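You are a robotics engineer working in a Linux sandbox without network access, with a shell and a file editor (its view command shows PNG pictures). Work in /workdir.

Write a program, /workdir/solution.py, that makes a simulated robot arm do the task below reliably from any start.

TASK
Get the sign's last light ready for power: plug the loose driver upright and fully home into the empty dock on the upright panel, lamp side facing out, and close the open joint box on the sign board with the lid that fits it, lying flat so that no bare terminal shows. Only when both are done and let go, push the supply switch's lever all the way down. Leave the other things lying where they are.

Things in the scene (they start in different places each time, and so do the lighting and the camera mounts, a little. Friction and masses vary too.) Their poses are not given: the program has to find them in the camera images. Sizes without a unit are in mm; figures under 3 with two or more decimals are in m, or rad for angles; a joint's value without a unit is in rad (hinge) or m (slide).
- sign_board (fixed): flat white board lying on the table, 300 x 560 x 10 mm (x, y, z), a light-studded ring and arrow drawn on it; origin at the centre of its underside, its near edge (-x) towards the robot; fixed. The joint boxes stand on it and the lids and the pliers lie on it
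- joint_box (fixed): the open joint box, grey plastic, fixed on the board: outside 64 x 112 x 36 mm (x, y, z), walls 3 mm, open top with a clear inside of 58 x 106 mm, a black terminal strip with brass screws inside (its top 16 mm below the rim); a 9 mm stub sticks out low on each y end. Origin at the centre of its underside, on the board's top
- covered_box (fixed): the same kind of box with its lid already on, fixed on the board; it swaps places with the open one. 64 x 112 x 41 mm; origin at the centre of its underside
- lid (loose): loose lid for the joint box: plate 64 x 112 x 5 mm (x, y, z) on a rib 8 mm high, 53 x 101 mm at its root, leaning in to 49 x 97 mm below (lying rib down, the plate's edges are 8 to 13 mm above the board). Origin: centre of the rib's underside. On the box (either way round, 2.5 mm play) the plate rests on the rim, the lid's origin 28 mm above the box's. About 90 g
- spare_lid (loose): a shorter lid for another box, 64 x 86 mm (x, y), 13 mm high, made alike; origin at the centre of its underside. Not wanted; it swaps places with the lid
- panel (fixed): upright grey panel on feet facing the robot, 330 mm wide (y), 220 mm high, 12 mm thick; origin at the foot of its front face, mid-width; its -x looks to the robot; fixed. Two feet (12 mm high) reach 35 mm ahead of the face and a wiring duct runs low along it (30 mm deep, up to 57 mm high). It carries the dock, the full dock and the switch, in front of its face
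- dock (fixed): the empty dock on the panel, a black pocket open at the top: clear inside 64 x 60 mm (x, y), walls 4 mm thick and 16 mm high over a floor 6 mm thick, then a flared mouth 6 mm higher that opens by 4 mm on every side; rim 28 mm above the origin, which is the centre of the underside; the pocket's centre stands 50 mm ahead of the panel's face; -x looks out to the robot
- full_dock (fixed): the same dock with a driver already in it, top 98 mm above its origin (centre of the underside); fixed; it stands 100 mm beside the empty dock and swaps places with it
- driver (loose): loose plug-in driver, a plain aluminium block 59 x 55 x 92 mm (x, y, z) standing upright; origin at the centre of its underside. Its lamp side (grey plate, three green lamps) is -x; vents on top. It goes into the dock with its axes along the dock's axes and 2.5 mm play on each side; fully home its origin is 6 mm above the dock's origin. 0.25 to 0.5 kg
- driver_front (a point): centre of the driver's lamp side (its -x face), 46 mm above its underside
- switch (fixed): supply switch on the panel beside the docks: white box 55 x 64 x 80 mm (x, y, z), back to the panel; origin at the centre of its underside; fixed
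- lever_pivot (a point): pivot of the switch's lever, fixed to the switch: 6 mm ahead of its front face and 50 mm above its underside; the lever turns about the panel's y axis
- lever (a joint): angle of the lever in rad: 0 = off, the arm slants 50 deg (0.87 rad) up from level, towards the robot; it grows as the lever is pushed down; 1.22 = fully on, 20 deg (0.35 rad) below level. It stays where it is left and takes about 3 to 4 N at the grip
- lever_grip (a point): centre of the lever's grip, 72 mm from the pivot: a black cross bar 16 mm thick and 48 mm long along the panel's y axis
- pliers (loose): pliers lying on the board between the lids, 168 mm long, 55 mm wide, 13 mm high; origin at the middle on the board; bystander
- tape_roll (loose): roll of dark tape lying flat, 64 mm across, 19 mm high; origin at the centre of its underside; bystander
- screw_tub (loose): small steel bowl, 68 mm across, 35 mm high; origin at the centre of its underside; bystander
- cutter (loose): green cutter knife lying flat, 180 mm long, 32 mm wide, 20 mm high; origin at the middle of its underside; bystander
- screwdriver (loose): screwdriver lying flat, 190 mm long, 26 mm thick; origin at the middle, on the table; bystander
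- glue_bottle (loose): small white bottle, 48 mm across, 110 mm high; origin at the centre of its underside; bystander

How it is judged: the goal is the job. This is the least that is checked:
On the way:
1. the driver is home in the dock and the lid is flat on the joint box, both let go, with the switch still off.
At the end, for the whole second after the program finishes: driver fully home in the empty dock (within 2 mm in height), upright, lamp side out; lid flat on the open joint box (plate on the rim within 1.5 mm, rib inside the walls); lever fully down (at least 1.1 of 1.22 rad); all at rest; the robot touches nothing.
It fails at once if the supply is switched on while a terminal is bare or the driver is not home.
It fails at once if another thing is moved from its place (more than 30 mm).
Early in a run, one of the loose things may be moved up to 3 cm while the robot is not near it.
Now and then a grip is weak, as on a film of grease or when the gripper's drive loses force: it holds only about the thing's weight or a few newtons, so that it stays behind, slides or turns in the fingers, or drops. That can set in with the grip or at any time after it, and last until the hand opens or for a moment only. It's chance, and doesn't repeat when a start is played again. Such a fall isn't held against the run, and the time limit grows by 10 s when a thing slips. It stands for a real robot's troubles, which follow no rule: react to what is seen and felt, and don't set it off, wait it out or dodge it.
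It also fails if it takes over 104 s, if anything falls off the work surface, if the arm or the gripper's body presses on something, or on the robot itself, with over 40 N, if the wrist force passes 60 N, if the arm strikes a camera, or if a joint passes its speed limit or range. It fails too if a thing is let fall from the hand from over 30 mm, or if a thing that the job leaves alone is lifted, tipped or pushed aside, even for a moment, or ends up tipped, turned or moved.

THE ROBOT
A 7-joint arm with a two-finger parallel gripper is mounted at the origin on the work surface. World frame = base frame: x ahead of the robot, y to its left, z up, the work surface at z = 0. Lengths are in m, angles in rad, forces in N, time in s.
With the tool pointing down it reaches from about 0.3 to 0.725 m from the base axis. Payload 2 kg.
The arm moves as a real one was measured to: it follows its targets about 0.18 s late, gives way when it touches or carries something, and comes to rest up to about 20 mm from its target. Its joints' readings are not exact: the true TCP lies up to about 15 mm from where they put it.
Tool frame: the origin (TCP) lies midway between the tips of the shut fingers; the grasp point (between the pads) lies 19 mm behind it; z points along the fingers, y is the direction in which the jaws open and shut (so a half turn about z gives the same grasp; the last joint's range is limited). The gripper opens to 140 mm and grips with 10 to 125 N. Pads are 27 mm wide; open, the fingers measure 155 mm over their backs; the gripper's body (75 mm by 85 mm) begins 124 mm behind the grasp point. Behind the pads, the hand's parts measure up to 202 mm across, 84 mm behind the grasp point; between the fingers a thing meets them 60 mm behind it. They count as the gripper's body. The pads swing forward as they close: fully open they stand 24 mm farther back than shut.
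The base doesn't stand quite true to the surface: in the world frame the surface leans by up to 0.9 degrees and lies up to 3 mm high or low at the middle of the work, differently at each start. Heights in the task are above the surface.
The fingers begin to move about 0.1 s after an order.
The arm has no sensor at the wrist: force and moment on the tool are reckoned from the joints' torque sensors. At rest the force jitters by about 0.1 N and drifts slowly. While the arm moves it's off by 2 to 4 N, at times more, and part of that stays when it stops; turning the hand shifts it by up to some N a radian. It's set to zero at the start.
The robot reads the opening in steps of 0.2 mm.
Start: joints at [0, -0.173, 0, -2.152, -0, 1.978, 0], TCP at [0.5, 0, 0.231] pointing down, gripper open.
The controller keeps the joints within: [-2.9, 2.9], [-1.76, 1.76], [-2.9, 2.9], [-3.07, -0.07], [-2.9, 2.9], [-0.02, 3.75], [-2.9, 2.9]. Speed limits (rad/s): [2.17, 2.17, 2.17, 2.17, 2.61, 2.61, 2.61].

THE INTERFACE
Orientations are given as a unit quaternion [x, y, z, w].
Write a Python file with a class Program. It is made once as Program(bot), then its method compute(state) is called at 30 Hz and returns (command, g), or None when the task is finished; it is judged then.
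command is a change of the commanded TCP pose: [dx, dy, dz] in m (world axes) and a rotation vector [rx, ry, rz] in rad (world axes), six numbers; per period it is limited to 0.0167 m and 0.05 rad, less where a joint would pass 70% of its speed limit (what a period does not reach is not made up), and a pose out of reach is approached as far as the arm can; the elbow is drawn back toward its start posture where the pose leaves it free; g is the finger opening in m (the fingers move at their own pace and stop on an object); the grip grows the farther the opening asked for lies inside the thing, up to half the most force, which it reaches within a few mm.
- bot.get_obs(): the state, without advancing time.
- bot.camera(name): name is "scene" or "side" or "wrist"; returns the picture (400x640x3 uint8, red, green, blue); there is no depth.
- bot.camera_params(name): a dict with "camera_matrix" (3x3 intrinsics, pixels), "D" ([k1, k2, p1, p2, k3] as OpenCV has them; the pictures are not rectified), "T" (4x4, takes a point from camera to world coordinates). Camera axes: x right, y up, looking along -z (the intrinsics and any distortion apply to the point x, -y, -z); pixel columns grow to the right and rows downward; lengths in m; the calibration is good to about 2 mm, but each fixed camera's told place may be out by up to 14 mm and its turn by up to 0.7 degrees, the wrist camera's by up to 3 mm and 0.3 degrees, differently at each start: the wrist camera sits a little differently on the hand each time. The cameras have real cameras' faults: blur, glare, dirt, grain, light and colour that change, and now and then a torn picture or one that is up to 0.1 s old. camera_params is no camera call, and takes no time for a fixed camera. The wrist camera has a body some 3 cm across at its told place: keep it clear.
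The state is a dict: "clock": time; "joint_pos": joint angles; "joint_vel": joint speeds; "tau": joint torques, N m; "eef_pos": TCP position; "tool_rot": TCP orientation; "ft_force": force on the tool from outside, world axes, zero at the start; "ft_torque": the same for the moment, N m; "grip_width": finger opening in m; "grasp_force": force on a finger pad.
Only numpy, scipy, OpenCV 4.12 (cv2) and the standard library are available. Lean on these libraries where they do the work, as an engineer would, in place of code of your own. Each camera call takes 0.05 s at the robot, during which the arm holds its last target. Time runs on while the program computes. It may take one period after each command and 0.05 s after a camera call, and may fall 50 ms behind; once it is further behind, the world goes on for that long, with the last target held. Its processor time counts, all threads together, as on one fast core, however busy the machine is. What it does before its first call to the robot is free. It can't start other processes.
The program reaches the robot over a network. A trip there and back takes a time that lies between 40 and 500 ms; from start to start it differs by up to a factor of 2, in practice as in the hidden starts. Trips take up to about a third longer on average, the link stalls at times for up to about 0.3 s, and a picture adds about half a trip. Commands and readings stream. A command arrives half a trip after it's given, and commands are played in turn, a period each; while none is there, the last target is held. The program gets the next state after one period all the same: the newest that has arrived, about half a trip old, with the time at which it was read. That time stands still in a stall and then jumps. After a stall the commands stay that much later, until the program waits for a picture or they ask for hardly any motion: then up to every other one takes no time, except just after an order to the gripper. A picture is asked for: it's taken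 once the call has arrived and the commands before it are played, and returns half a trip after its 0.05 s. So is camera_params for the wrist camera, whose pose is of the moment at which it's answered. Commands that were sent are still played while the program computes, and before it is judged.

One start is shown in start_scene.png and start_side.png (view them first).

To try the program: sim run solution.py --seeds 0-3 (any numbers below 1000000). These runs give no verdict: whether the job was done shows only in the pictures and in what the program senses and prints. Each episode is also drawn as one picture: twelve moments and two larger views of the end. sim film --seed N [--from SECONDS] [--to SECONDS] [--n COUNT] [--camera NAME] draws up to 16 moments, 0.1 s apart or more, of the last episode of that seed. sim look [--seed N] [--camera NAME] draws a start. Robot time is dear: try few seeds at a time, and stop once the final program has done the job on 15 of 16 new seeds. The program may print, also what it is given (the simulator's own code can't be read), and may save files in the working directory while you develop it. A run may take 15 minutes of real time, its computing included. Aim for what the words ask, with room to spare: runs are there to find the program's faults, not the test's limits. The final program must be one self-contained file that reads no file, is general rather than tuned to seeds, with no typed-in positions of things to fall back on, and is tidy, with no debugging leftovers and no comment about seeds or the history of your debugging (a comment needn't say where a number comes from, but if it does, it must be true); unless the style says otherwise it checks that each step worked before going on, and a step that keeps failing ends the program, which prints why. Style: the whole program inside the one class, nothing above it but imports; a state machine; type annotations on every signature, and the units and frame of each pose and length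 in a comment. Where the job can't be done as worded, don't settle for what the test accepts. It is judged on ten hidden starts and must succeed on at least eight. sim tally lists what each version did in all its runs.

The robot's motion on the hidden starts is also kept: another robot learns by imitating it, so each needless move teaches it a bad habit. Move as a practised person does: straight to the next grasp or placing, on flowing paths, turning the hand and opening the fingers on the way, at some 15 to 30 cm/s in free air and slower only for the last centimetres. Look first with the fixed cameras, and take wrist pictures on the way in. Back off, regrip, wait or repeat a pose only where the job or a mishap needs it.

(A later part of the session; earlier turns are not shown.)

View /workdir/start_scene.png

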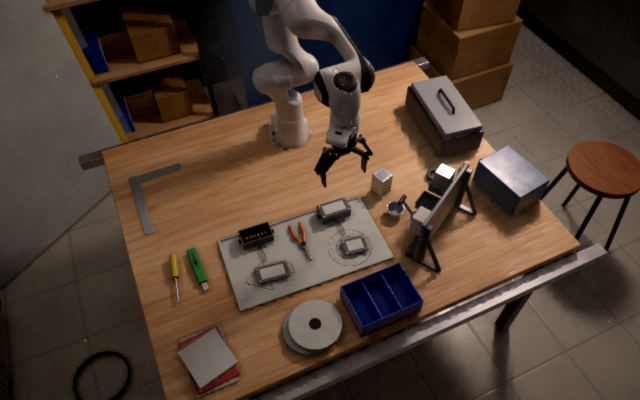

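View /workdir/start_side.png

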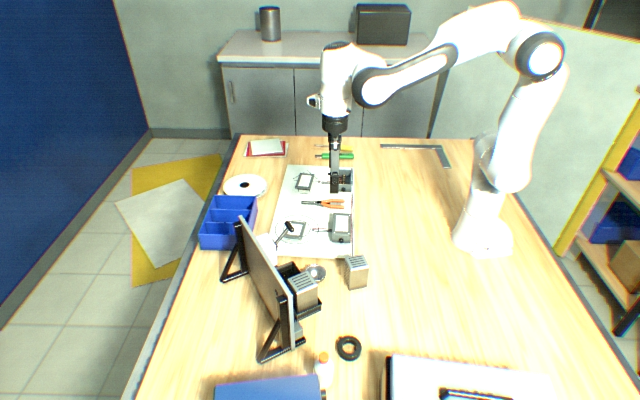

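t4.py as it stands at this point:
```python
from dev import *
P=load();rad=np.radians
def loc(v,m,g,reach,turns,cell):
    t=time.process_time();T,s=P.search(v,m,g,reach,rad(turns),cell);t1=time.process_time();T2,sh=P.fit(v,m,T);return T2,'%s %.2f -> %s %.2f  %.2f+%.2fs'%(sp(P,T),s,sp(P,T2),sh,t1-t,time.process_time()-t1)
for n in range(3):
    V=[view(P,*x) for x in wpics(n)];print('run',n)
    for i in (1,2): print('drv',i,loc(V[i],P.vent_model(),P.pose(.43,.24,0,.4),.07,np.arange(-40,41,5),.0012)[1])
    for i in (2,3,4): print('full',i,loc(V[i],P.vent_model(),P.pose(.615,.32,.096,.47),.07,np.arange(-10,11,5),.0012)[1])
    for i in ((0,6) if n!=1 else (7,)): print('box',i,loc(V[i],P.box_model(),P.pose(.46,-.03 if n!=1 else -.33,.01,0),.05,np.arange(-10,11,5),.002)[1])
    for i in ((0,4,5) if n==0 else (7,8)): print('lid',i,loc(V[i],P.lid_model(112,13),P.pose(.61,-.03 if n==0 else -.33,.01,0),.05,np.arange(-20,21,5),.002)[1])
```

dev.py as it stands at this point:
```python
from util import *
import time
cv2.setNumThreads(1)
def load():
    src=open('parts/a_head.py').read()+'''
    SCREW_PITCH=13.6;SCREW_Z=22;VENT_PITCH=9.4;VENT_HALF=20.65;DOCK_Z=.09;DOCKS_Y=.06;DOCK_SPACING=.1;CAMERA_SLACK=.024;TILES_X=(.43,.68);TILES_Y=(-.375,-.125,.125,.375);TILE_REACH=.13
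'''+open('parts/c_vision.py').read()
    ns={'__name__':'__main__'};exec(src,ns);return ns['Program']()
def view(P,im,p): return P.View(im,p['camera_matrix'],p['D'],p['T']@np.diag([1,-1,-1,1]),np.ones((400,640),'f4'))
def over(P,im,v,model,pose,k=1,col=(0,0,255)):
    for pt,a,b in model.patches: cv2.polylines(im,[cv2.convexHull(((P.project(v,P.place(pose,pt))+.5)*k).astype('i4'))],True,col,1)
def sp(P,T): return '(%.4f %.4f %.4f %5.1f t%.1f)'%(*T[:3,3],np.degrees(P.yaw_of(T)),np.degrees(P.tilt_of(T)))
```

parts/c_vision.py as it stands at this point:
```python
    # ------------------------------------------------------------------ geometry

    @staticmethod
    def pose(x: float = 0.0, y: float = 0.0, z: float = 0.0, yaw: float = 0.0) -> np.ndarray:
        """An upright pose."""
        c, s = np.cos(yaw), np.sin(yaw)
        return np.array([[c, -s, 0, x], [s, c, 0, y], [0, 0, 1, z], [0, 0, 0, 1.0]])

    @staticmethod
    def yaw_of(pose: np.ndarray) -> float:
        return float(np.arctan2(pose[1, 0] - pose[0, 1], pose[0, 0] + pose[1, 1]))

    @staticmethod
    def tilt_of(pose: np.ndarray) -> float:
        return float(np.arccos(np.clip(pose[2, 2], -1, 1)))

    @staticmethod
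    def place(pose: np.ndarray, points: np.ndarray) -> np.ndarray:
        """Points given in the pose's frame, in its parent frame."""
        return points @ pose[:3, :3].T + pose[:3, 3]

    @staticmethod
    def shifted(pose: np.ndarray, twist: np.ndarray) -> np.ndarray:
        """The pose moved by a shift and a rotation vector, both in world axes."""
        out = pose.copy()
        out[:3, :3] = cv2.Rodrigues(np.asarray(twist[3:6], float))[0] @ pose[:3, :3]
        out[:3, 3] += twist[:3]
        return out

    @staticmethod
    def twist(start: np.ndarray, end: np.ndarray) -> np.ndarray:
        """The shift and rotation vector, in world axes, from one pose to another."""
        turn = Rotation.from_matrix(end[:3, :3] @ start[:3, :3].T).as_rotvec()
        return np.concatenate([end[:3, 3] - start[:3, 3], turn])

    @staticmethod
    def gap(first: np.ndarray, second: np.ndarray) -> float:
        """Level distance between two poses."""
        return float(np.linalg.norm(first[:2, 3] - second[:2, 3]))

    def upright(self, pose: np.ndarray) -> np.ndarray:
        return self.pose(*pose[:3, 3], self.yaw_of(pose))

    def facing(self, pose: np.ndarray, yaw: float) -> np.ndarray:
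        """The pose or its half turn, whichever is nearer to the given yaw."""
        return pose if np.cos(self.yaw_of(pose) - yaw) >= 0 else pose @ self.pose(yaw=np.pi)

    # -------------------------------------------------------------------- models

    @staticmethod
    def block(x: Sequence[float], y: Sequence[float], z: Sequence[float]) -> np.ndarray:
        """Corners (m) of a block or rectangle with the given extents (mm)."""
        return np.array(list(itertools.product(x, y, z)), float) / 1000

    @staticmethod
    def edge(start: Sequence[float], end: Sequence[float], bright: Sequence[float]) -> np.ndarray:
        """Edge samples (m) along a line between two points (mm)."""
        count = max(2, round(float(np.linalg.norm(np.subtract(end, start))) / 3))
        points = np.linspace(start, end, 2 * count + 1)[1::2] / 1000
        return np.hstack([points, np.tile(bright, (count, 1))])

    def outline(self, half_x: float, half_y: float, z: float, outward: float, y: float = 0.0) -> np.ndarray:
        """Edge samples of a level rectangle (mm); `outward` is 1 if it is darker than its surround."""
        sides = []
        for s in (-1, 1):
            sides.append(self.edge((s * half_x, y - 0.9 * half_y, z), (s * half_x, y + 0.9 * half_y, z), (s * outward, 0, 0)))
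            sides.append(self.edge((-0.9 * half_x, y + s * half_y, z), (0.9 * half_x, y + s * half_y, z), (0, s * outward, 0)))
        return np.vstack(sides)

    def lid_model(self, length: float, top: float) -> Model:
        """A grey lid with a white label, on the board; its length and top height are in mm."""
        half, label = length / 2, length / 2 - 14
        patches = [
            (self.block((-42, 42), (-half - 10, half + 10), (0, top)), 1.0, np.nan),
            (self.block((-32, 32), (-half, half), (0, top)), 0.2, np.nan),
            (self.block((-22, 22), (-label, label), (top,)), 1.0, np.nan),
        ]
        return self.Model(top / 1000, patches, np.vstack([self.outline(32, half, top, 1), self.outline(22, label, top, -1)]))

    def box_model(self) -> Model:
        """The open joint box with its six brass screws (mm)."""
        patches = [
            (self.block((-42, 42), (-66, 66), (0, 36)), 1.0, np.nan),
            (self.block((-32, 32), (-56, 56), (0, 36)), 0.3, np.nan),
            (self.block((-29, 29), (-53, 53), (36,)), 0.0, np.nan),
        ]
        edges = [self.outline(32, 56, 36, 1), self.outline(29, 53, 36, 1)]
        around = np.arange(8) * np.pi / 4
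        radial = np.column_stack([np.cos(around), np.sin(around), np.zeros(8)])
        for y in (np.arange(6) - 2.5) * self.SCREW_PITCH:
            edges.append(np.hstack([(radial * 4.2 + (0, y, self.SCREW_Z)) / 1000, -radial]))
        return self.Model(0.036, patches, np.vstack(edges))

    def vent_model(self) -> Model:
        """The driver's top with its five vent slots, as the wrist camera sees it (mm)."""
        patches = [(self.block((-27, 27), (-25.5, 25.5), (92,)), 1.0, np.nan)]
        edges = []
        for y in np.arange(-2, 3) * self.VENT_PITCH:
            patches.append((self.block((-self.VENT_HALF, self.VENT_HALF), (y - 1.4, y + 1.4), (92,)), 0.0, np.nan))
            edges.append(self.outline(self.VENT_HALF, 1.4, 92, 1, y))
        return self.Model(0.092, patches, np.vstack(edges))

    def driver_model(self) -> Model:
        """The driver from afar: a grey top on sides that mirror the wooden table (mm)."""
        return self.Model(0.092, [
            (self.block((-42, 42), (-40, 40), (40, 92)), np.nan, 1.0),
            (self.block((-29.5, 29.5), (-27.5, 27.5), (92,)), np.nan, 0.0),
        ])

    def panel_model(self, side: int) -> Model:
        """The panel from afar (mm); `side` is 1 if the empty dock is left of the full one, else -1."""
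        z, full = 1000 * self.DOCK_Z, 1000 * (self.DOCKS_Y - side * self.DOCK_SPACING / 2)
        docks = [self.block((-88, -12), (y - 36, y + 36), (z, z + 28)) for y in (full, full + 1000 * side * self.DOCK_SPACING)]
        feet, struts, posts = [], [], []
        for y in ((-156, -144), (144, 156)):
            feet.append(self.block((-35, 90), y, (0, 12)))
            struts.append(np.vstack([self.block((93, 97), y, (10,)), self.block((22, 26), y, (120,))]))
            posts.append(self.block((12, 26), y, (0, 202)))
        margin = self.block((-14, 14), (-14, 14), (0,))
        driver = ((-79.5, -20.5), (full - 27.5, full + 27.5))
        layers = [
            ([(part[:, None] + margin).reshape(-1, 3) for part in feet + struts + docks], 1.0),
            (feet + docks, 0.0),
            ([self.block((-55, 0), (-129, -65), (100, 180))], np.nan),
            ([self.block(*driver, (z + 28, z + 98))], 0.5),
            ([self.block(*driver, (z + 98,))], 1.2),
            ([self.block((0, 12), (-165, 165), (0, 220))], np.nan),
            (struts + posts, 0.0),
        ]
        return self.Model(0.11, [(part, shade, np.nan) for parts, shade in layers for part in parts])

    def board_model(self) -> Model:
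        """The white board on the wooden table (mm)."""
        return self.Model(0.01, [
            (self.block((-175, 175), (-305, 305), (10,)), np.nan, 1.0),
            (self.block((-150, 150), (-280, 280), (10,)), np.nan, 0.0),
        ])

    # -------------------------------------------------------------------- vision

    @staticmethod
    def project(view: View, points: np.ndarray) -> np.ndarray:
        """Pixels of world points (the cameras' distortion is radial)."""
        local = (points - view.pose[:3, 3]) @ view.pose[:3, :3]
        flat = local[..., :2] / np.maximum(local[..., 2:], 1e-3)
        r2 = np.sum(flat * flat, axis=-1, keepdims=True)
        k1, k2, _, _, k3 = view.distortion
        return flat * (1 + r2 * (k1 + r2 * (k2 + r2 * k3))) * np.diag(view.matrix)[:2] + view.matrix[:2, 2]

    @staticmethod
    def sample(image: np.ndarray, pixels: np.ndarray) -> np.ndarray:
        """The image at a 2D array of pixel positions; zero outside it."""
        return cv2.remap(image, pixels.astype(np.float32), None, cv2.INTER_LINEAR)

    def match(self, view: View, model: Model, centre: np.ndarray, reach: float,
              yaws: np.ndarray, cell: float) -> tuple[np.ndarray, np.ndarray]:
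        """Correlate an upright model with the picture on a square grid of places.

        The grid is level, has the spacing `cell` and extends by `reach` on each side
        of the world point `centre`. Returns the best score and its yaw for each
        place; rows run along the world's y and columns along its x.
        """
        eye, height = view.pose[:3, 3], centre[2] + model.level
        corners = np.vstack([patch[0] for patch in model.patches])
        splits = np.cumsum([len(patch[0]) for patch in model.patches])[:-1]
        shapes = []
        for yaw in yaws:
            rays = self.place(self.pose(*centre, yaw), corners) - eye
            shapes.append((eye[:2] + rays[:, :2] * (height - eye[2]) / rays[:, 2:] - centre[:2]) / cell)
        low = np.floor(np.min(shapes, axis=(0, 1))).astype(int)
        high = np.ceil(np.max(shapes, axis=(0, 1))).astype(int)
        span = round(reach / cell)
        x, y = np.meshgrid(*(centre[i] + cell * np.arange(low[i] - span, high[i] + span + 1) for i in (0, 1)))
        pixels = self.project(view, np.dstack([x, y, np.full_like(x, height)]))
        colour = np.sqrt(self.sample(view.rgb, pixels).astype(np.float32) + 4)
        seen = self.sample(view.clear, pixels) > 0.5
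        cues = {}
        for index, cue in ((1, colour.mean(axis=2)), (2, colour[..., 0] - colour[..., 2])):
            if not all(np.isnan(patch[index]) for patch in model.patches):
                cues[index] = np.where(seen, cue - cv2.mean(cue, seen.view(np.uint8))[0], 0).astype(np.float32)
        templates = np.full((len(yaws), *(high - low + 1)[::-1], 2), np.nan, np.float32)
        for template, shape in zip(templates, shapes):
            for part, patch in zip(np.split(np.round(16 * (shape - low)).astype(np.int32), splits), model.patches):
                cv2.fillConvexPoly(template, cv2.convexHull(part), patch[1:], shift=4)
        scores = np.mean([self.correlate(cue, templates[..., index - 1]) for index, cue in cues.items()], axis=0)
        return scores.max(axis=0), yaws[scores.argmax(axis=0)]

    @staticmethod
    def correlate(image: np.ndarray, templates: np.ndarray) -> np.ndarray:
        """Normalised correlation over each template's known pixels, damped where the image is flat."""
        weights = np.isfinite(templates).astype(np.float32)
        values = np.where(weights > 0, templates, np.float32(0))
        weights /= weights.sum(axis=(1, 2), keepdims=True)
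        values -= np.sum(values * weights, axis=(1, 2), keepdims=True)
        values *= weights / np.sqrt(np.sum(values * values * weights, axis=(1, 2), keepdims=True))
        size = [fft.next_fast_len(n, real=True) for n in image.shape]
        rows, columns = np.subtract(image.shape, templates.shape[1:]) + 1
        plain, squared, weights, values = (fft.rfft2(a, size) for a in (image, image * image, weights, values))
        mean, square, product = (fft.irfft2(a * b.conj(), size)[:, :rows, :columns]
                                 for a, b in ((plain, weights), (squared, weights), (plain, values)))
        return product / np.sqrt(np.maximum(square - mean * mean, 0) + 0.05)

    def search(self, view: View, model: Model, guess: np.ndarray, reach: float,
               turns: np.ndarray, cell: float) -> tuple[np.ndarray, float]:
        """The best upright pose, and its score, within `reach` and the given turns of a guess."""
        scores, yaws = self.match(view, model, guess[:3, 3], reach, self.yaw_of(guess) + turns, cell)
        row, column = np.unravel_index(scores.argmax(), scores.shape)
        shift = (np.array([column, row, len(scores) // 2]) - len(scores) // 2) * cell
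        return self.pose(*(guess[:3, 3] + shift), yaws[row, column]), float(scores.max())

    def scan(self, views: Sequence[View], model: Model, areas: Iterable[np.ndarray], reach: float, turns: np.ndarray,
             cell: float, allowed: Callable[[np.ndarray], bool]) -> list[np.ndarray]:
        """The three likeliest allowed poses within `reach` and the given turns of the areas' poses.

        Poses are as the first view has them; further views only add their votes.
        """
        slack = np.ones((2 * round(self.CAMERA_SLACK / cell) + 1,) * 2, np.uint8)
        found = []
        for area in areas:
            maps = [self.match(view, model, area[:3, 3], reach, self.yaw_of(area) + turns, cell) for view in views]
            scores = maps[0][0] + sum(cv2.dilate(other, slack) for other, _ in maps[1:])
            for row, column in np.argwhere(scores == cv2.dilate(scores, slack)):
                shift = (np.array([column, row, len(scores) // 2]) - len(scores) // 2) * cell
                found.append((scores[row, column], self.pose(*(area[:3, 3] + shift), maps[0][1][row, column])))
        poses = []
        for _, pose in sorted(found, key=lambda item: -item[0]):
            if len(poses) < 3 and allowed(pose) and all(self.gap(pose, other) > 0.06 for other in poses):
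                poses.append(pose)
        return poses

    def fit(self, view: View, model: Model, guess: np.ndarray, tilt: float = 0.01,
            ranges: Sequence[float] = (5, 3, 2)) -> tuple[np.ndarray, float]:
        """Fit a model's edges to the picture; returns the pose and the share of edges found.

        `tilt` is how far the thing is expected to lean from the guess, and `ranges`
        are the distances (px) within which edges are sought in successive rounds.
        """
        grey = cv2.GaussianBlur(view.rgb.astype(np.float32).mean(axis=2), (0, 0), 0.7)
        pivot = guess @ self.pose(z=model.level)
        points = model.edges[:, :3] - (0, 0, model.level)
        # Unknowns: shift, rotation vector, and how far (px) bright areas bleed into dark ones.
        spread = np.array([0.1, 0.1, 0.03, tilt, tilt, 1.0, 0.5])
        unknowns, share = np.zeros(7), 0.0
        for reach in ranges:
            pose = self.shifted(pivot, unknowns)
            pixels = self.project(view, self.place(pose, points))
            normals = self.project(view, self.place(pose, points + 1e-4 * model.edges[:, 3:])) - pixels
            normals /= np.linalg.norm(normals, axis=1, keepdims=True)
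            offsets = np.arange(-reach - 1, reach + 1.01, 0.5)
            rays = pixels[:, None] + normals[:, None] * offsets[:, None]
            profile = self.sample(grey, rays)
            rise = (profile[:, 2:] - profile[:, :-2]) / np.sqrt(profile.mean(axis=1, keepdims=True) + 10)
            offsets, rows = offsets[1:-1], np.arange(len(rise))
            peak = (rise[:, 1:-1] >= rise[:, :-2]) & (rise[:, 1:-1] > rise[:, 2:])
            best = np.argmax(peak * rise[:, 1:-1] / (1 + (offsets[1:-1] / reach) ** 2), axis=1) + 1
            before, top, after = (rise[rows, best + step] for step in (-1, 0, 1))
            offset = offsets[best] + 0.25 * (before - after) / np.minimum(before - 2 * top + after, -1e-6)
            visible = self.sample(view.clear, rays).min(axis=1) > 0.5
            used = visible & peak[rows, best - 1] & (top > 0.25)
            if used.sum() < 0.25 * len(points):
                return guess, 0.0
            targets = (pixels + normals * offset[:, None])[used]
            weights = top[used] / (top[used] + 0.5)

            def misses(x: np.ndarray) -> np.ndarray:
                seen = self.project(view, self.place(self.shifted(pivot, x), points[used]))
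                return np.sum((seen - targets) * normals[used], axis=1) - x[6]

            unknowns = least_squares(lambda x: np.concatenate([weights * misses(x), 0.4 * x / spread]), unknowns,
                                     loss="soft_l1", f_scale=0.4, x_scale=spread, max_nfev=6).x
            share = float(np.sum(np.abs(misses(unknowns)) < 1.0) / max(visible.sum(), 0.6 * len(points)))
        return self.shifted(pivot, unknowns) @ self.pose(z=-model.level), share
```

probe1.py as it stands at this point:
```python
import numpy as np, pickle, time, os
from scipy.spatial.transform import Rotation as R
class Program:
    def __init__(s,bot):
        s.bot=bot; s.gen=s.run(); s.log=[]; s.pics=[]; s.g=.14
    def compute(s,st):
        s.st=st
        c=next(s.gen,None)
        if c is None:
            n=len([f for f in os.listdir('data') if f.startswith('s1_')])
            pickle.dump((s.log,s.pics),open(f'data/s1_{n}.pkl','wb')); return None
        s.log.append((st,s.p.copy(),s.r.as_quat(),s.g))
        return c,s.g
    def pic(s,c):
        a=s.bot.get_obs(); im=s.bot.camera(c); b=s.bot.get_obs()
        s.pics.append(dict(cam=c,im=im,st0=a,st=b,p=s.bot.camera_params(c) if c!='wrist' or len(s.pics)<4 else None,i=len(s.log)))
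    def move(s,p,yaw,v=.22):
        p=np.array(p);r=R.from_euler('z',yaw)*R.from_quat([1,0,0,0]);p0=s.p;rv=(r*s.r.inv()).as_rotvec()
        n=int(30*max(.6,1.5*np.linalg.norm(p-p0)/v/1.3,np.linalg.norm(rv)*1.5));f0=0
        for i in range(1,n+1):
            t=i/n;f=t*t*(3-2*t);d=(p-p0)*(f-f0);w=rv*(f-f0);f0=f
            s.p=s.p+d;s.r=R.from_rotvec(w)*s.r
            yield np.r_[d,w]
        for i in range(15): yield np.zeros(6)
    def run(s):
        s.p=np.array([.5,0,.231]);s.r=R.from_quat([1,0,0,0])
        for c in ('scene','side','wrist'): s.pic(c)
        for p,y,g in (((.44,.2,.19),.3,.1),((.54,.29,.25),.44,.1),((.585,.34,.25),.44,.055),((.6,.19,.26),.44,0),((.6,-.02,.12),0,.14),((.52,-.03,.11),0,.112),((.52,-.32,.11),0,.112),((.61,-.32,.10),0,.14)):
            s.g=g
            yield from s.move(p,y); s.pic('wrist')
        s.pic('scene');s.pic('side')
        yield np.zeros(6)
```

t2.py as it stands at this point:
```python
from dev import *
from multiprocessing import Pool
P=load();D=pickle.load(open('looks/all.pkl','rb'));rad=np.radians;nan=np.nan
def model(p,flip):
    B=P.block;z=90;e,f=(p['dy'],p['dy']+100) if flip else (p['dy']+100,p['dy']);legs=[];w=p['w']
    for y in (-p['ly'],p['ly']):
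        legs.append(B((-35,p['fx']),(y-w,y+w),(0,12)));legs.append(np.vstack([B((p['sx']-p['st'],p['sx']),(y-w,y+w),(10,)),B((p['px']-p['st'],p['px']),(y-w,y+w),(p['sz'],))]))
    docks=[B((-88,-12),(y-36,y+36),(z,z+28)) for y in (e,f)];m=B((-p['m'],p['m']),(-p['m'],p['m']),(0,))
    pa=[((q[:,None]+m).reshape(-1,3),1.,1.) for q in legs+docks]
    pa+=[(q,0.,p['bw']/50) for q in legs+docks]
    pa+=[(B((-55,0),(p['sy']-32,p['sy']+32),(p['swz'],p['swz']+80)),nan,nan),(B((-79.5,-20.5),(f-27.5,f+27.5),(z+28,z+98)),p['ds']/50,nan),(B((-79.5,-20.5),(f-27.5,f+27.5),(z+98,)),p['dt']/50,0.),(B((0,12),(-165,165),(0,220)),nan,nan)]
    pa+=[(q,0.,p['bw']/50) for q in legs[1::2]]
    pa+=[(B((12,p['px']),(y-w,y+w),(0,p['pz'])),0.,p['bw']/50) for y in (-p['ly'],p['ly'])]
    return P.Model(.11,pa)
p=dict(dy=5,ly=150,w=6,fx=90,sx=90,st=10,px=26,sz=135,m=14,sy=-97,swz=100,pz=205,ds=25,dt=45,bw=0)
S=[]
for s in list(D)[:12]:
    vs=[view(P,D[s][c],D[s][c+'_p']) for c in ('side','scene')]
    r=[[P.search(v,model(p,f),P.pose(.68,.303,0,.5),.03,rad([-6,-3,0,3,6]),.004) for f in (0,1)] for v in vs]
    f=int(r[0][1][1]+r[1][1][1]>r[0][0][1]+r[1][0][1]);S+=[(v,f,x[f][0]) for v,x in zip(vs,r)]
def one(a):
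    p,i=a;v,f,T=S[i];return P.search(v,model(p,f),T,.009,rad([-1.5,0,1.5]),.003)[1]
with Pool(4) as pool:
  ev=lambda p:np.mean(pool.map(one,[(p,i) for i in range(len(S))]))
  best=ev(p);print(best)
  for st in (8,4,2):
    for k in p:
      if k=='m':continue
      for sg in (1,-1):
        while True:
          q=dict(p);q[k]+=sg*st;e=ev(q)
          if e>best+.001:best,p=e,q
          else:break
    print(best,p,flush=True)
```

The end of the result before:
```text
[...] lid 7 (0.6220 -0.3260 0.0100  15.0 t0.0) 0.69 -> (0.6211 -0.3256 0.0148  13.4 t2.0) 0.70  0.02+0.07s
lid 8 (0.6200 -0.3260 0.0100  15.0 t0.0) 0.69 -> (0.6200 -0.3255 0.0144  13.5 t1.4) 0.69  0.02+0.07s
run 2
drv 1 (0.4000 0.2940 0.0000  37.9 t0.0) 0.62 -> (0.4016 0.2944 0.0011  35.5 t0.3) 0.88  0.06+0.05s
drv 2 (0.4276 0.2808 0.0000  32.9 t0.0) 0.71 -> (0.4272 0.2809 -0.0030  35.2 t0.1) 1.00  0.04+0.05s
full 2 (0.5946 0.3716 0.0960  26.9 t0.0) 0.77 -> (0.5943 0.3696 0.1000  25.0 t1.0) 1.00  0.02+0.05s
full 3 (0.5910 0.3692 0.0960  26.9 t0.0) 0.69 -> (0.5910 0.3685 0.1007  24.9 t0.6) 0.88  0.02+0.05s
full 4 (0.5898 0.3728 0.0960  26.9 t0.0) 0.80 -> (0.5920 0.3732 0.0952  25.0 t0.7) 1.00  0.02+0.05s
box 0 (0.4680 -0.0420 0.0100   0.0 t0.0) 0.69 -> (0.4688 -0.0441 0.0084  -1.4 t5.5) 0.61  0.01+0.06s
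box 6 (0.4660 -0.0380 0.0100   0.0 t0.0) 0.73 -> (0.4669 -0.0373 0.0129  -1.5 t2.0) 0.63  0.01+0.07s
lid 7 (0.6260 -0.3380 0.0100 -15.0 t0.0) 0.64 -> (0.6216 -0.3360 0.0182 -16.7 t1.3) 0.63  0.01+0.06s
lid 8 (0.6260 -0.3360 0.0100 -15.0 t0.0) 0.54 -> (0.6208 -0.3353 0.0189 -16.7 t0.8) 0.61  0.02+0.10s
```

```bash
cd /workdir; cat > t5.py <<'E'
from dev import *
from scipy.signal import find_peaks
P=load();rad=np.radians
def prof(v,T,z,ax,half,band,thr=.25):
    a=np.arange(-half,half,.1);b=np.linspace(*band,30);A,B=np.meshgrid(a,b)
    pts=np.dstack([A,B,0*A+z] if ax==0 else [B,A,0*A+z])/1e3
    g=cv2.remap(v.rgb.astype('f4').mean(2),P.project(v,P.place(T,pts)).astype('f4'),None,cv2.INTER_CUBIC).mean(0);d=np.gradient(cv2.GaussianBlur(g[None],(0,0),3)[0])
    k=find_peaks(abs(d),height=thr*abs(d).max())[0];return ' '.join('%.1f%s'%(a[i],'+' if d[i]>0 else '-') for i in k)
def loc(v,m,g,reach,turns,cell):
    T,s=P.search(v,m,g,reach,rad(turns),cell);return P.fit(v,m,T,.003)[0]
for n in range(3):
    V=[view(P,*x) for x in wpics(n)];print('run',n)
    for i,g in ((1,P.pose(.43,.24,0,.4)),(2,P.pose(.615,.32,.096,.47))):
        T=loc(V[i],P.vent_model(),g,.07,np.arange(-40,41,5),.0012);print('drv',sp(P,T),'\n x',prof(V[i],T,92,0,34,(-.7,.7)),'\n y',prof(V[i],T,92,1,32,(-15,15),.15))
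    i=6 if n!=1 else 7;T=loc(V[i],P.box_model(),P.pose(.46,-.03 if n!=1 else -.33,.01,0),.05,np.arange(-10,11,5),.002);print('box',sp(P,T),'\n x',prof(V[i],T,36,0,38,(-45,45),.12),'\n y',prof(V[i],T,36,1,60,(-25,-12),.12),'\n sx',prof(V[i],T,22,0,10,(6,7.5)),'\n sy',prof(V[i],T,22,1,45,(-1,1)))
    i=5 if n==0 else 8;T=loc(V[i],P.lid_model(112,13),P.pose(.61,-.03 if n==0 else -.33,.01,0),.05,np.arange(-20,21,5),.002);print('lid',sp(P,T),'\n x',prof(V[i],T,13,0,38,(-35,35)),'\n y',prof(V[i],T,13,1,62,(-15,15)))
E
OMP_NUM_THREADS=1 python3 t5.py
```

```text
run 0
drv (0.4109 0.2198 -0.0053  19.6 t0.0) 
 x -31.9+ -29.3+ -27.5- -20.7- 20.8+ 27.3+ 29.2- 
 y -26.7+ -20.1- -17.5+ -10.7- -8.0+ -1.4- 1.4+ 8.1- 10.8+ 17.4- 20.1+ 26.2- 28.1+
drv (0.6400 0.2691 0.0982  30.3 t0.2) 
 x -29.0+ -20.9- 21.1+ 23.9- 29.2- 
 y -17.2+ -11.0- -7.8+ -1.5- 1.5+ 7.8- 10.9+ 17.4- 20.2+ 25.2+ 27.0-
box (0.4566 -0.0283 0.0127  -2.1 t0.8) 
 x -36.5- -33.9+ -32.2+ -29.0- -26.6- -18.4- -3.3+ 3.4- 9.5+ 28.8+ 31.9+ 36.0+ 
 y -57.4- -53.3- -48.3- 53.0+ 55.9+ 
 sx -4.3+ 3.9- 9.2+ 
 sy -39.3+ -31.0- -25.2+ -17.2- -10.9+ -3.4- 3.1+ 10.8- 17.0+ 24.9- 31.0+ 38.8-
lid (0.6200 -0.0245 0.0104  -5.8 t0.2) 
 x -32.8+ -21.8+ 21.8- 32.1+ 
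 y -56.7+ -42.0+ 42.1-
run 1
drv (0.4117 0.2375 -0.0057   6.4 t0.1) 
 x -33.3- -28.9+ -20.7- 20.7+ 28.4- 30.2+ 
 y -28.4- -26.5+ -20.0- -17.6+ -10.6- -8.1+ -1.3- 1.4+ 8.2- 10.7+ 17.5- 20.0+ 27.3-
drv (0.6352 0.2822 0.0971  26.8 t0.5) 
 x -29.3+ -28.1- -20.7- 20.7+ 29.0- 
 y -27.3+ -25.9+ -20.1- -17.4+ -10.7- -8.1+ -1.2- 1.3+ 8.1- 10.7+ 17.6- 19.9+ 25.2+ 28.7- 31.3-
box (0.4615 -0.3351 0.0103  -2.5 t1.7) 
 x -34.4- -31.2- -25.9+ -11.4- -5.3+ 1.3- 7.0+ 26.1+ 28.6+ 31.9+ 
 y -57.5+ -55.8- -48.7- 6.5- 45.2- 49.4+ 53.3+ 55.6+ 
 sx -4.8+ 3.1- 8.3+ 
 sy -42.1+ -35.1+ -33.2- -27.7+ -18.6- -15.0- -13.0+ -6.3+ -4.3- 1.5+ 8.0+ 9.9- 15.8+ 24.6- 30.1+ 38.8-
lid (0.6202 -0.3255 0.0142  13.6 t0.5) 
 x -37.4- -32.9+ -21.9+ 22.0- 31.8+ 
 y -56.5+ -42.1+ 42.4- 55.8+
run 2
drv (0.4012 0.2945 0.0009  35.5 t0.0) 
 x -28.8+ -20.5- 20.6+ 28.1- 29.8+ 
 y -29.3- -26.8+ -20.0- -17.4+ -10.8- -8.0+ -1.3- 1.2+ 8.0- 10.6+ 17.7-
drv (0.5932 0.3699 0.1000  25.1 t0.2) 
 x -31.4+ -29.7+ -27.8- -21.0- 21.0+ 28.5- 
 y -31.3+ -26.8+ -20.2- -17.3+ -10.7- -8.0+ -1.5- 1.5+ 7.8- 11.0+ 17.3- 20.3+ 26.6-
box (0.4660 -0.0373 0.0129  -1.4 t0.4) 
 x -31.9- -28.9- -26.6- -7.8+ -3.0+ 3.7- 20.4+ 26.7+ 28.8+ 30.6+ 34.1- 36.2+ 37.1+ 
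 y -58.9+ -56.6- -54.3- -53.1- -52.2- -49.6- -45.6+ -42.9+ -36.2+ 47.9+ 49.4+ 53.0+ 55.9+ 
 sx -7.9+ -3.2+ 4.6- 
 sy -41.7+ -33.3- -27.3+ -19.3- -12.8+ -6.8+ -4.7- 1.5+ 7.5+ 9.7- 16.0+ 21.7+ 23.9- 30.4+ 36.2+ 38.4-
lid (0.6209 -0.3353 0.0188 -16.7 t0.2) 
 x -21.6+ 21.5- 31.8- 
 y -56.2+ -41.7+ 41.9- 56.3+
```

```bash
cd /workdir; sed -i 's/SCREW_PITCH=13.6;SCREW_Z=22/SCREW_PITCH=14;SCREW_Z=21.5/' dev.py; python3 - <<'E'
s=open('parts/c_vision.py').read()
s=s.replace("""            edges.append(np.hstack([(radial * 4.2""","""            patches.append(((radial * 4 + (0, y, self.SCREW_Z)) / 1000, 1.0, np.nan))
            edges.append(np.hstack([(radial * 4""").replace('tilt: float = 0.01','tilt: float = 0.003').replace('loss="soft_l1", f_scale=0.4','loss="cauchy", f_scale=reach / 4')
open('parts/c_vision.py','w').write(s)
s=open('t5.py').read();s=s[:s.index('for n in range(3)')]+'''
for n,i,g,sd in ((1,2,(.635,.282),1),(1,3,(.635,.282),1),(2,2,(.592,.369),-1),(2,3,(.592,.369),-1),(2,4,(.592,.369),-1)):
    V=[view(P,*x) for x in wpics(n)]
    T=P.fit(V[i],P.vent_model(),P.search(V[i],P.vent_model(),P.pose(*g,.097,.45),.006,rad([-2,0,2]),.001)[0])[0];T=P.upright(T);print(n,i,sp(P,T))
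    M=T@P.pose(0,.05*sd,0);print(' y',prof(V[i],M,22,1,100,(-33,-22),.15));print(' x',prof(V[i],T@P.pose(-.03,.1*sd),22,0,25,(-25,25),.15))
    cv2.imwrite(f'm{n}{i}.png',ortho(V[i].rgb,dict(T=np.linalg.inv(M)@wpics(n)[i][1]['T'],camera_matrix=WK,D=V[i].distortion),.022,-.06,.06,-.1,.1,.00025,.02)[:800,:480])
cv2.imwrite('m.png',np.hstack([cv2.imread(f'm{k}.png') for k in (12,13,23,24)]))
''';open('t6.py','w').write(s)
E
python3 t6.py; python3 t4.py | grep -E "box|lid"
```

View /workdir/m.png

```text
1 2 (0.6383 0.2822 0.0959  27.0 t0.0)
 y -80.0+ -78.7- -70.4- -36.8+ -26.4- -22.4+ -19.5- -18.0+ -16.8- -13.3+ -10.6- 15.6+ 17.8+ 19.3- 22.3+ 23.6- 27.2+ 64.9- 67.0- 67.5- 83.9+
 x -19.0- -17.2+ -14.6- -12.0+ 17.9+ 20.8-
1 3 (0.6323 0.2802 0.0965  26.4 t0.0)
 y -88.1- -21.5- -19.0+ -14.7+ -12.2- 14.6- 16.5+ 17.7- 21.2+ 22.5- 87.7+ 90.2+
 x -10.4- -8.6+
2 2 (0.5940 0.3699 0.0999  25.0 t0.0)
 y -78.8+ -77.5- -18.4+ -15.3+ 11.5- 23.9+ 79.5- 82.0- 86.8+ 88.0-
 x -17.2- -15.4+ -12.2- -8.7-
2 3 (0.5902 0.3681 0.1009  24.9 t0.0)
 y -92.0- -90.3+ -18.5+ -15.7+ 11.3- 20.7+ 23.3+ 26.7+ 79.3- 84.8+ 86.7+
 x -10.2- -7.1-
2 4 (0.5917 0.3740 0.0945  25.1 t0.0)
 y -94.0- -19.7+ -17.7+ 2.9- 9.2- 14.7- 85.1+
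 x -15.4- -14.1+ -11.6- -8.7- 24.4+
box 0 (0.4560 -0.0320 0.0100   0.0 t0.0) 0.65 -> (0.4568 -0.0313 0.0132  -2.1 t0.0) 0.75  0.01+0.06s
box 6 (0.4560 -0.0280 0.0100  -5.0 t0.0) 0.68 -> (0.4566 -0.0284 0.0133  -2.0 t1.1) 0.75  0.01+0.06s
lid 0 (0.6200 -0.0320 0.0100  -5.0 t0.0) 0.62 -> (0.6231 -0.0299 0.0085  -6.0 t0.1) 0.63  0.02+0.07s
lid 4 (0.6160 -0.0300 0.0100 -10.0 t0.0) 0.61 -> (0.6190 -0.0299 0.0104  -6.2 t0.2) 0.59  0.02+0.07s
lid 5 (0.6180 -0.0260 0.0100  -5.0 t0.0) 0.56 -> (0.6199 -0.0245 0.0107  -5.8 t0.3) 0.63  0.02+0.07s
box 7 (0.4620 -0.3360 0.0100  -5.0 t0.0) 0.76 -> (0.4608 -0.3364 0.0189  -2.9 t1.3) 0.86  0.01+0.06s
lid 7 (0.6220 -0.3260 0.0100  15.0 t0.0) 0.69 -> (0.6223 -0.3253 0.0129  14.0 t0.3) 0.69  0.01+0.05s
lid 8 (0.6200 -0.3260 0.0100  15.0 t0.0) 0.69 -> (0.6200 -0.3255 0.0144  13.5 t1.5) 0.69  0.01+0.06s
box 0 (0.4680 -0.0420 0.0100   0.0 t0.0) 0.68 -> (0.4687 -0.0464 0.0108  -1.4 t10.5) 0.70  0.01+0.09s
box 6 (0.4660 -0.0380 0.0100   0.0 t0.0) 0.72 -> (0.4659 -0.0375 0.0129  -1.4 t0.1) 0.59  0.01+0.08s
lid 7 (0.6260 -0.3380 0.0100 -15.0 t0.0) 0.64 -> (0.6221 -0.3359 0.0176 -16.4 t0.2) 0.60  0.02+0.06s
lid 8 (0.6260 -0.3360 0.0100 -15.0 t0.0) 0.54 -> (0.6209 -0.3353 0.0188 -16.7 t0.3) 0.63  0.02+0.05s
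```

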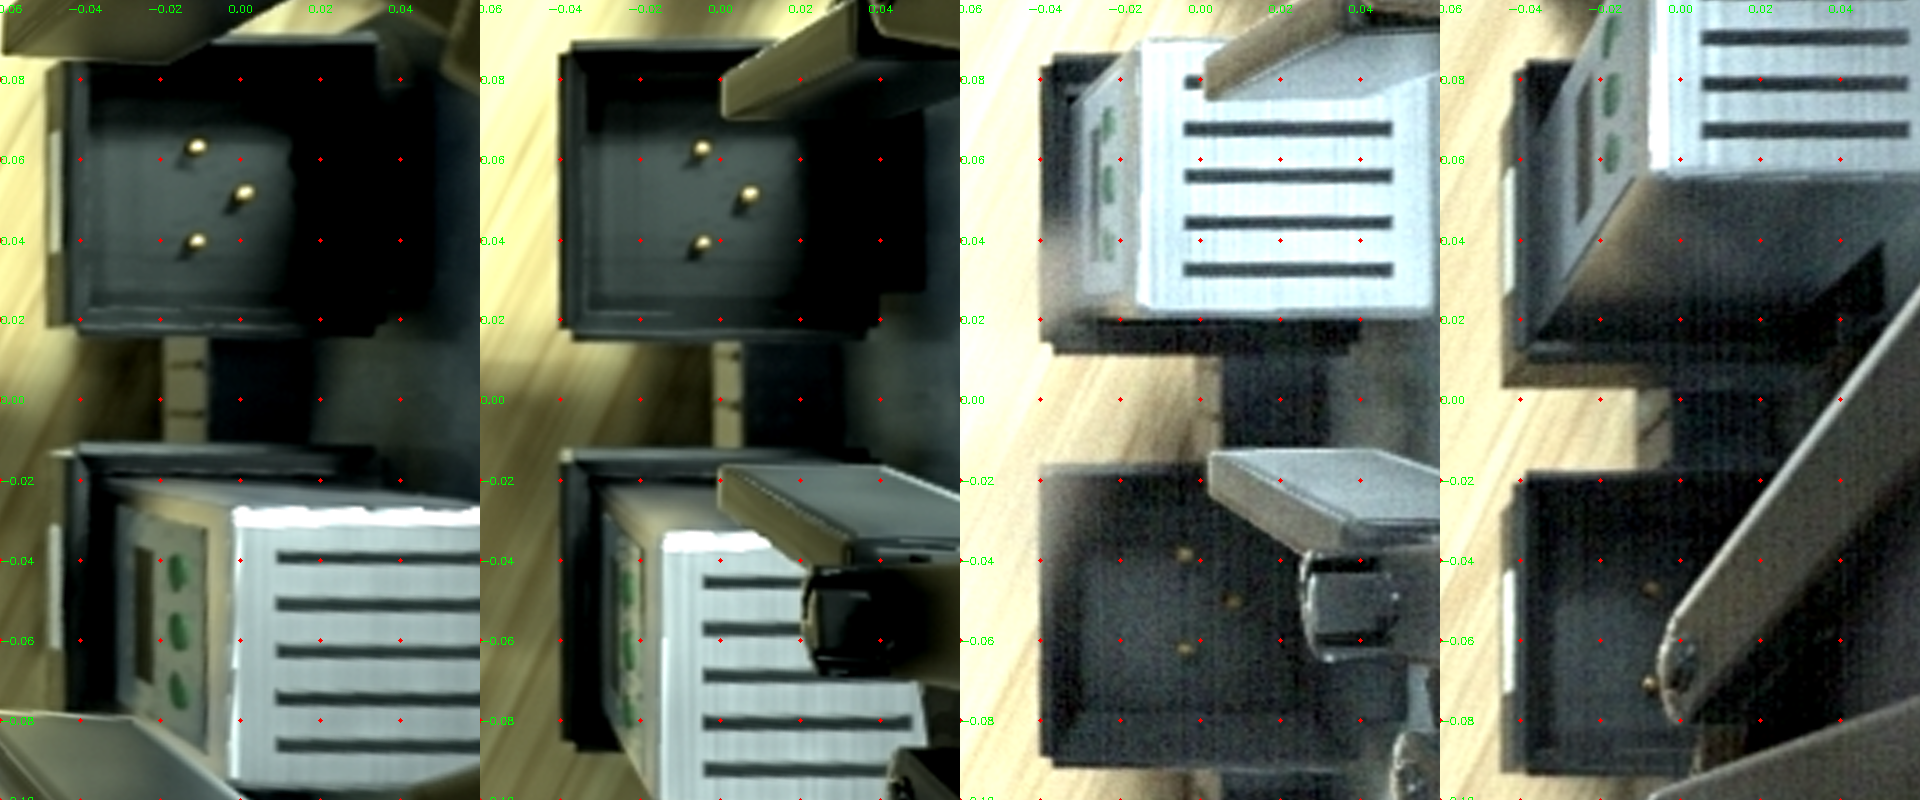

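```bash
cd /workdir; sed -i 's/VENT_PITCH=9.4;VENT_HALF=20.65;DOCK_Z=.09/VENT_PITCH=55\/6;VENT_HALF=20.15;DOCK_Z=.1/' dev.py; python3 - <<'E'
s=open('parts/c_vision.py').read()
a=s.index("            unknowns = least_squares(");b=s.index("            share = float(")
s=s[:a]+'''            def residuals(x: np.ndarray) -> np.ndarray:
                miss = misses(x)  # stray edges level off; the priors do not
                return np.concatenate([weights * miss / np.hypot(1, 2.5 * miss / reach), 0.5 * x / spread])

            unknowns = least_squares(residuals, unknowns, x_scale=spread, max_nfev=6).x
'''+s[b:]
s=s.replace("(5, 3, 2)","(3, 2, 2)").replace("(-88, -12), (y - 36, y + 36)","(-89, -12), (y - 37, y + 37)")
open('parts/c_vision.py','w').write(s)
E
python3 t4.py; sed -i "s/z=90;/z=100;/; s/^p=dict.*/p=dict(dy=10,ly=150,w=6,fx=90,sx=97,st=4,px=26,sz=120,m=14,sy=-97,swz=100,pz=202,ds=25,dt=60,bw=0,z=100)/; s/z=100;e/z=p['z'];e/; s/return P.Model(.11,pa)/return P.Model(.11,[(a,b,nan) for a,b,c in pa])/" t2.py; OMP_NUM_THREADS=1 python3 t2.py
python3 -c "
from dev import *
P=load()
ims=[]
for n,i in ((1,0),(1,1),(1,3),(1,4)):
    log,pics=pickle.load(open(f'data/s1_{n}.pkl','rb'));p=[p for p in pics if p['cam']=='wrist'][i];w=p['st']['grip_width']
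    v=view(P,p['im'],dict(wp(p['st']),T=MOUNT));im=cv2.convertScaleAbs(p['im'][...,::-1],alpha=1.5,beta=20)
    a0=-.049;a=np.arcsin(w/.2+np.sin(a0));back=100*(np.cos(a0)-np.cos(a));h=w*500
    for s in (-1,1):
      for b in [P.block((-14,14),(s*h,s*(h+9)),(-back,-back-68)),P.block((-15,15),(s*h,s*(h+26)),(-back-40,-back-76)),np.vstack([P.block((-19,19),(s*(h+1),s*(h+20)),(-back-64,)),P.block((-19,19),(s*5,s*22),(-165,))]),np.vstack([P.block((-15,15),(s*(h+20),s*(h+38)),(-back-66,)),P.block((-15,15),(s*40,s*62),(-165,))])]:
        cv2.polylines(im,[cv2.convexHull(P.project(v,b).astype('i4'))],True,(0,0,255))
    ims.append(im)
cv2.imwrite('m.png',cv2.resize(np.vstack([np.hstack(ims[:2]),np.hstack(ims[2:])]),None,fx=1.4,fy=1.4))"
```

View /workdir/m.png

```text
run 0
drv 1 (0.4108 0.2196 0.0000  17.9 t0.0) 0.76 -> (0.4100 0.2188 0.0033  19.7 t0.0) 1.00  0.04+0.05s
drv 2 (0.4084 0.2184 0.0000  17.9 t0.0) 0.64 -> (0.4082 0.2183 0.0016  19.2 t0.0) 1.00  0.04+0.04s
full 2 (0.6402 0.2684 0.0960  31.9 t0.0) 0.30 -> (0.6358 0.2688 0.1051  30.3 t0.1) 0.83  0.01+0.04s
full 3 (0.6366 0.2660 0.0960  31.9 t0.0) 0.30 -> (0.6344 0.2682 0.1052  30.0 t0.0) 0.84  0.01+0.06s
full 4 (0.5634 0.3236 0.0960  31.9 t0.0) 0.30 -> (0.5634 0.3236 0.0960  31.9 t0.0) 0.00  0.02+0.01s
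box 0 (0.4560 -0.0320 0.0100   0.0 t0.0) 0.65 -> (0.4568 -0.0313 0.0130  -2.1 t0.0) 0.75  0.01+0.06s
box 6 (0.4560 -0.0280 0.0100  -5.0 t0.0) 0.68 -> (0.4561 -0.0283 0.0130  -2.0 t0.1) 0.75  0.01+0.06s
lid 0 (0.6200 -0.0320 0.0100  -5.0 t0.0) 0.62 -> (0.6229 -0.0299 0.0089  -6.0 t0.1) 0.62  0.01+0.05s
lid 4 (0.6160 -0.0300 0.0100 -10.0 t0.0) 0.61 -> (0.6189 -0.0299 0.0105  -6.1 t0.1) 0.59  0.01+0.05s
lid 5 (0.6180 -0.0260 0.0100  -5.0 t0.0) 0.56 -> (0.6199 -0.0245 0.0107  -5.8 t0.1) 0.63  0.01+0.05s
run 1
drv 1 (0.4108 0.2364 0.0000   7.9 t0.0) 0.78 -> (0.4108 0.2361 0.0026   6.3 t0.0) 1.00  0.04+0.05s
drv 2 (0.4276 0.2268 0.0000   7.9 t0.0) 0.74 -> (0.4278 0.2265 0.0024   5.9 t0.0) 1.00  0.04+0.04s
full 2 (0.6342 0.2816 0.0960  26.9 t0.0) 0.70 -> (0.6306 0.2816 0.1040  26.7 t0.1) 1.00  0.01+0.05s
full 3 (0.6114 0.3404 0.0960  21.9 t0.0) 0.32 -> (0.6123 0.3404 0.0953  17.4 t0.0) 0.20  0.01+0.05s
full 4 (0.6630 0.3128 0.0960  26.9 t0.0) 0.29 -> (0.6630 0.3128 0.0960  26.9 t0.0) 0.00  0.01+0.01s
box 7 (0.4620 -0.3360 0.0100  -5.0 t0.0) 0.76 -> (0.4607 -0.3359 0.0192  -2.8 t0.1) 0.87  0.01+0.05s
lid 7 (0.6220 -0.3260 0.0100  15.0 t0.0) 0.69 -> (0.6217 -0.3255 0.0140  14.0 t0.3) 0.70  0.01+0.04s
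lid 8 (0.6200 -0.3260 0.0100  15.0 t0.0) 0.69 -> (0.6204 -0.3255 0.0136  13.6 t0.1) 0.68  0.01+0.04s
run 2
drv 1 (0.4000 0.2940 0.0000  32.9 t0.0) 0.60 -> (0.4006 0.2917 0.0085  35.5 t0.0) 0.88  0.03+0.05s
drv 2 (0.4276 0.2808 0.0000  32.9 t0.0) 0.72 -> (0.4283 0.2807 0.0064  35.2 t0.0) 1.00  0.03+0.05s
full 2 (0.5946 0.3716 0.0960  26.9 t0.0) 0.71 -> (0.5900 0.3672 0.1070  25.1 t0.1) 1.00  0.01+0.05s
full 3 (0.5910 0.3692 0.0960  26.9 t0.0) 0.65 -> (0.5886 0.3667 0.1075  24.9 t0.0) 0.87  0.01+0.05s
full 4 (0.5898 0.3728 0.0960  26.9 t0.0) 0.79 -> (0.5902 0.3690 0.1016  25.1 t0.1) 1.00  0.01+0.05s
box 0 (0.4680 -0.0420 0.0100   0.0 t0.0) 0.68 -> (0.4672 -0.0417 0.0203  -1.5 t0.0) 0.74  0.01+0.05s
box 6 (0.4660 -0.0380 0.0100   0.0 t0.0) 0.72 -> (0.4661 -0.0377 0.0132  -1.4 t0.0) 0.57  0.01+0.05s
lid 7 (0.6260 -0.3380 0.0100 -15.0 t0.0) 0.64 -> (0.6222 -0.3359 0.0174 -16.4 t0.1) 0.62  0.01+0.05s
lid 8 (0.6260 -0.3360 0.0100 -15.0 t0.0) 0.54 -> (0.6209 -0.3353 0.0186 -16.7 t0.1) 0.62  0.01+0.05s
0.7204425061742464
0.7455322767297426 {'dy': 10, 'ly': 150, 'w': 6, 'fx': 90, 'sx': 97, 'st': 4, 'px': 26, 'sz': 136, 'm': 14, 'sy': -89, 'swz': 100, 'pz': 194, 'ds': 33, 'dt': 68, 'bw': 0, 'z': 92}
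0.7612875377138456 {'dy': 14, 'ly': 150, 'w': 6, 'fx': 90, 'sx': 93, 'st': 4, 'px': 26, 'sz': 136, 'm': 14, 'sy': -89, 'swz': 100, 'pz': 194, 'ds': 33, 'dt': 68, 'bw': 0, 'z': 92}
0.7638476490974426 {'dy': 16, 'ly': 148, 'w': 6, 'fx': 90, 'sx': 93, 'st': 4, 'px': 26, 'sz': 136, 'm': 14, 'sy': -89, 'swz': 100, 'pz': 194, 'ds': 33, 'dt': 68, 'bw': 0, 'z': 92}
```

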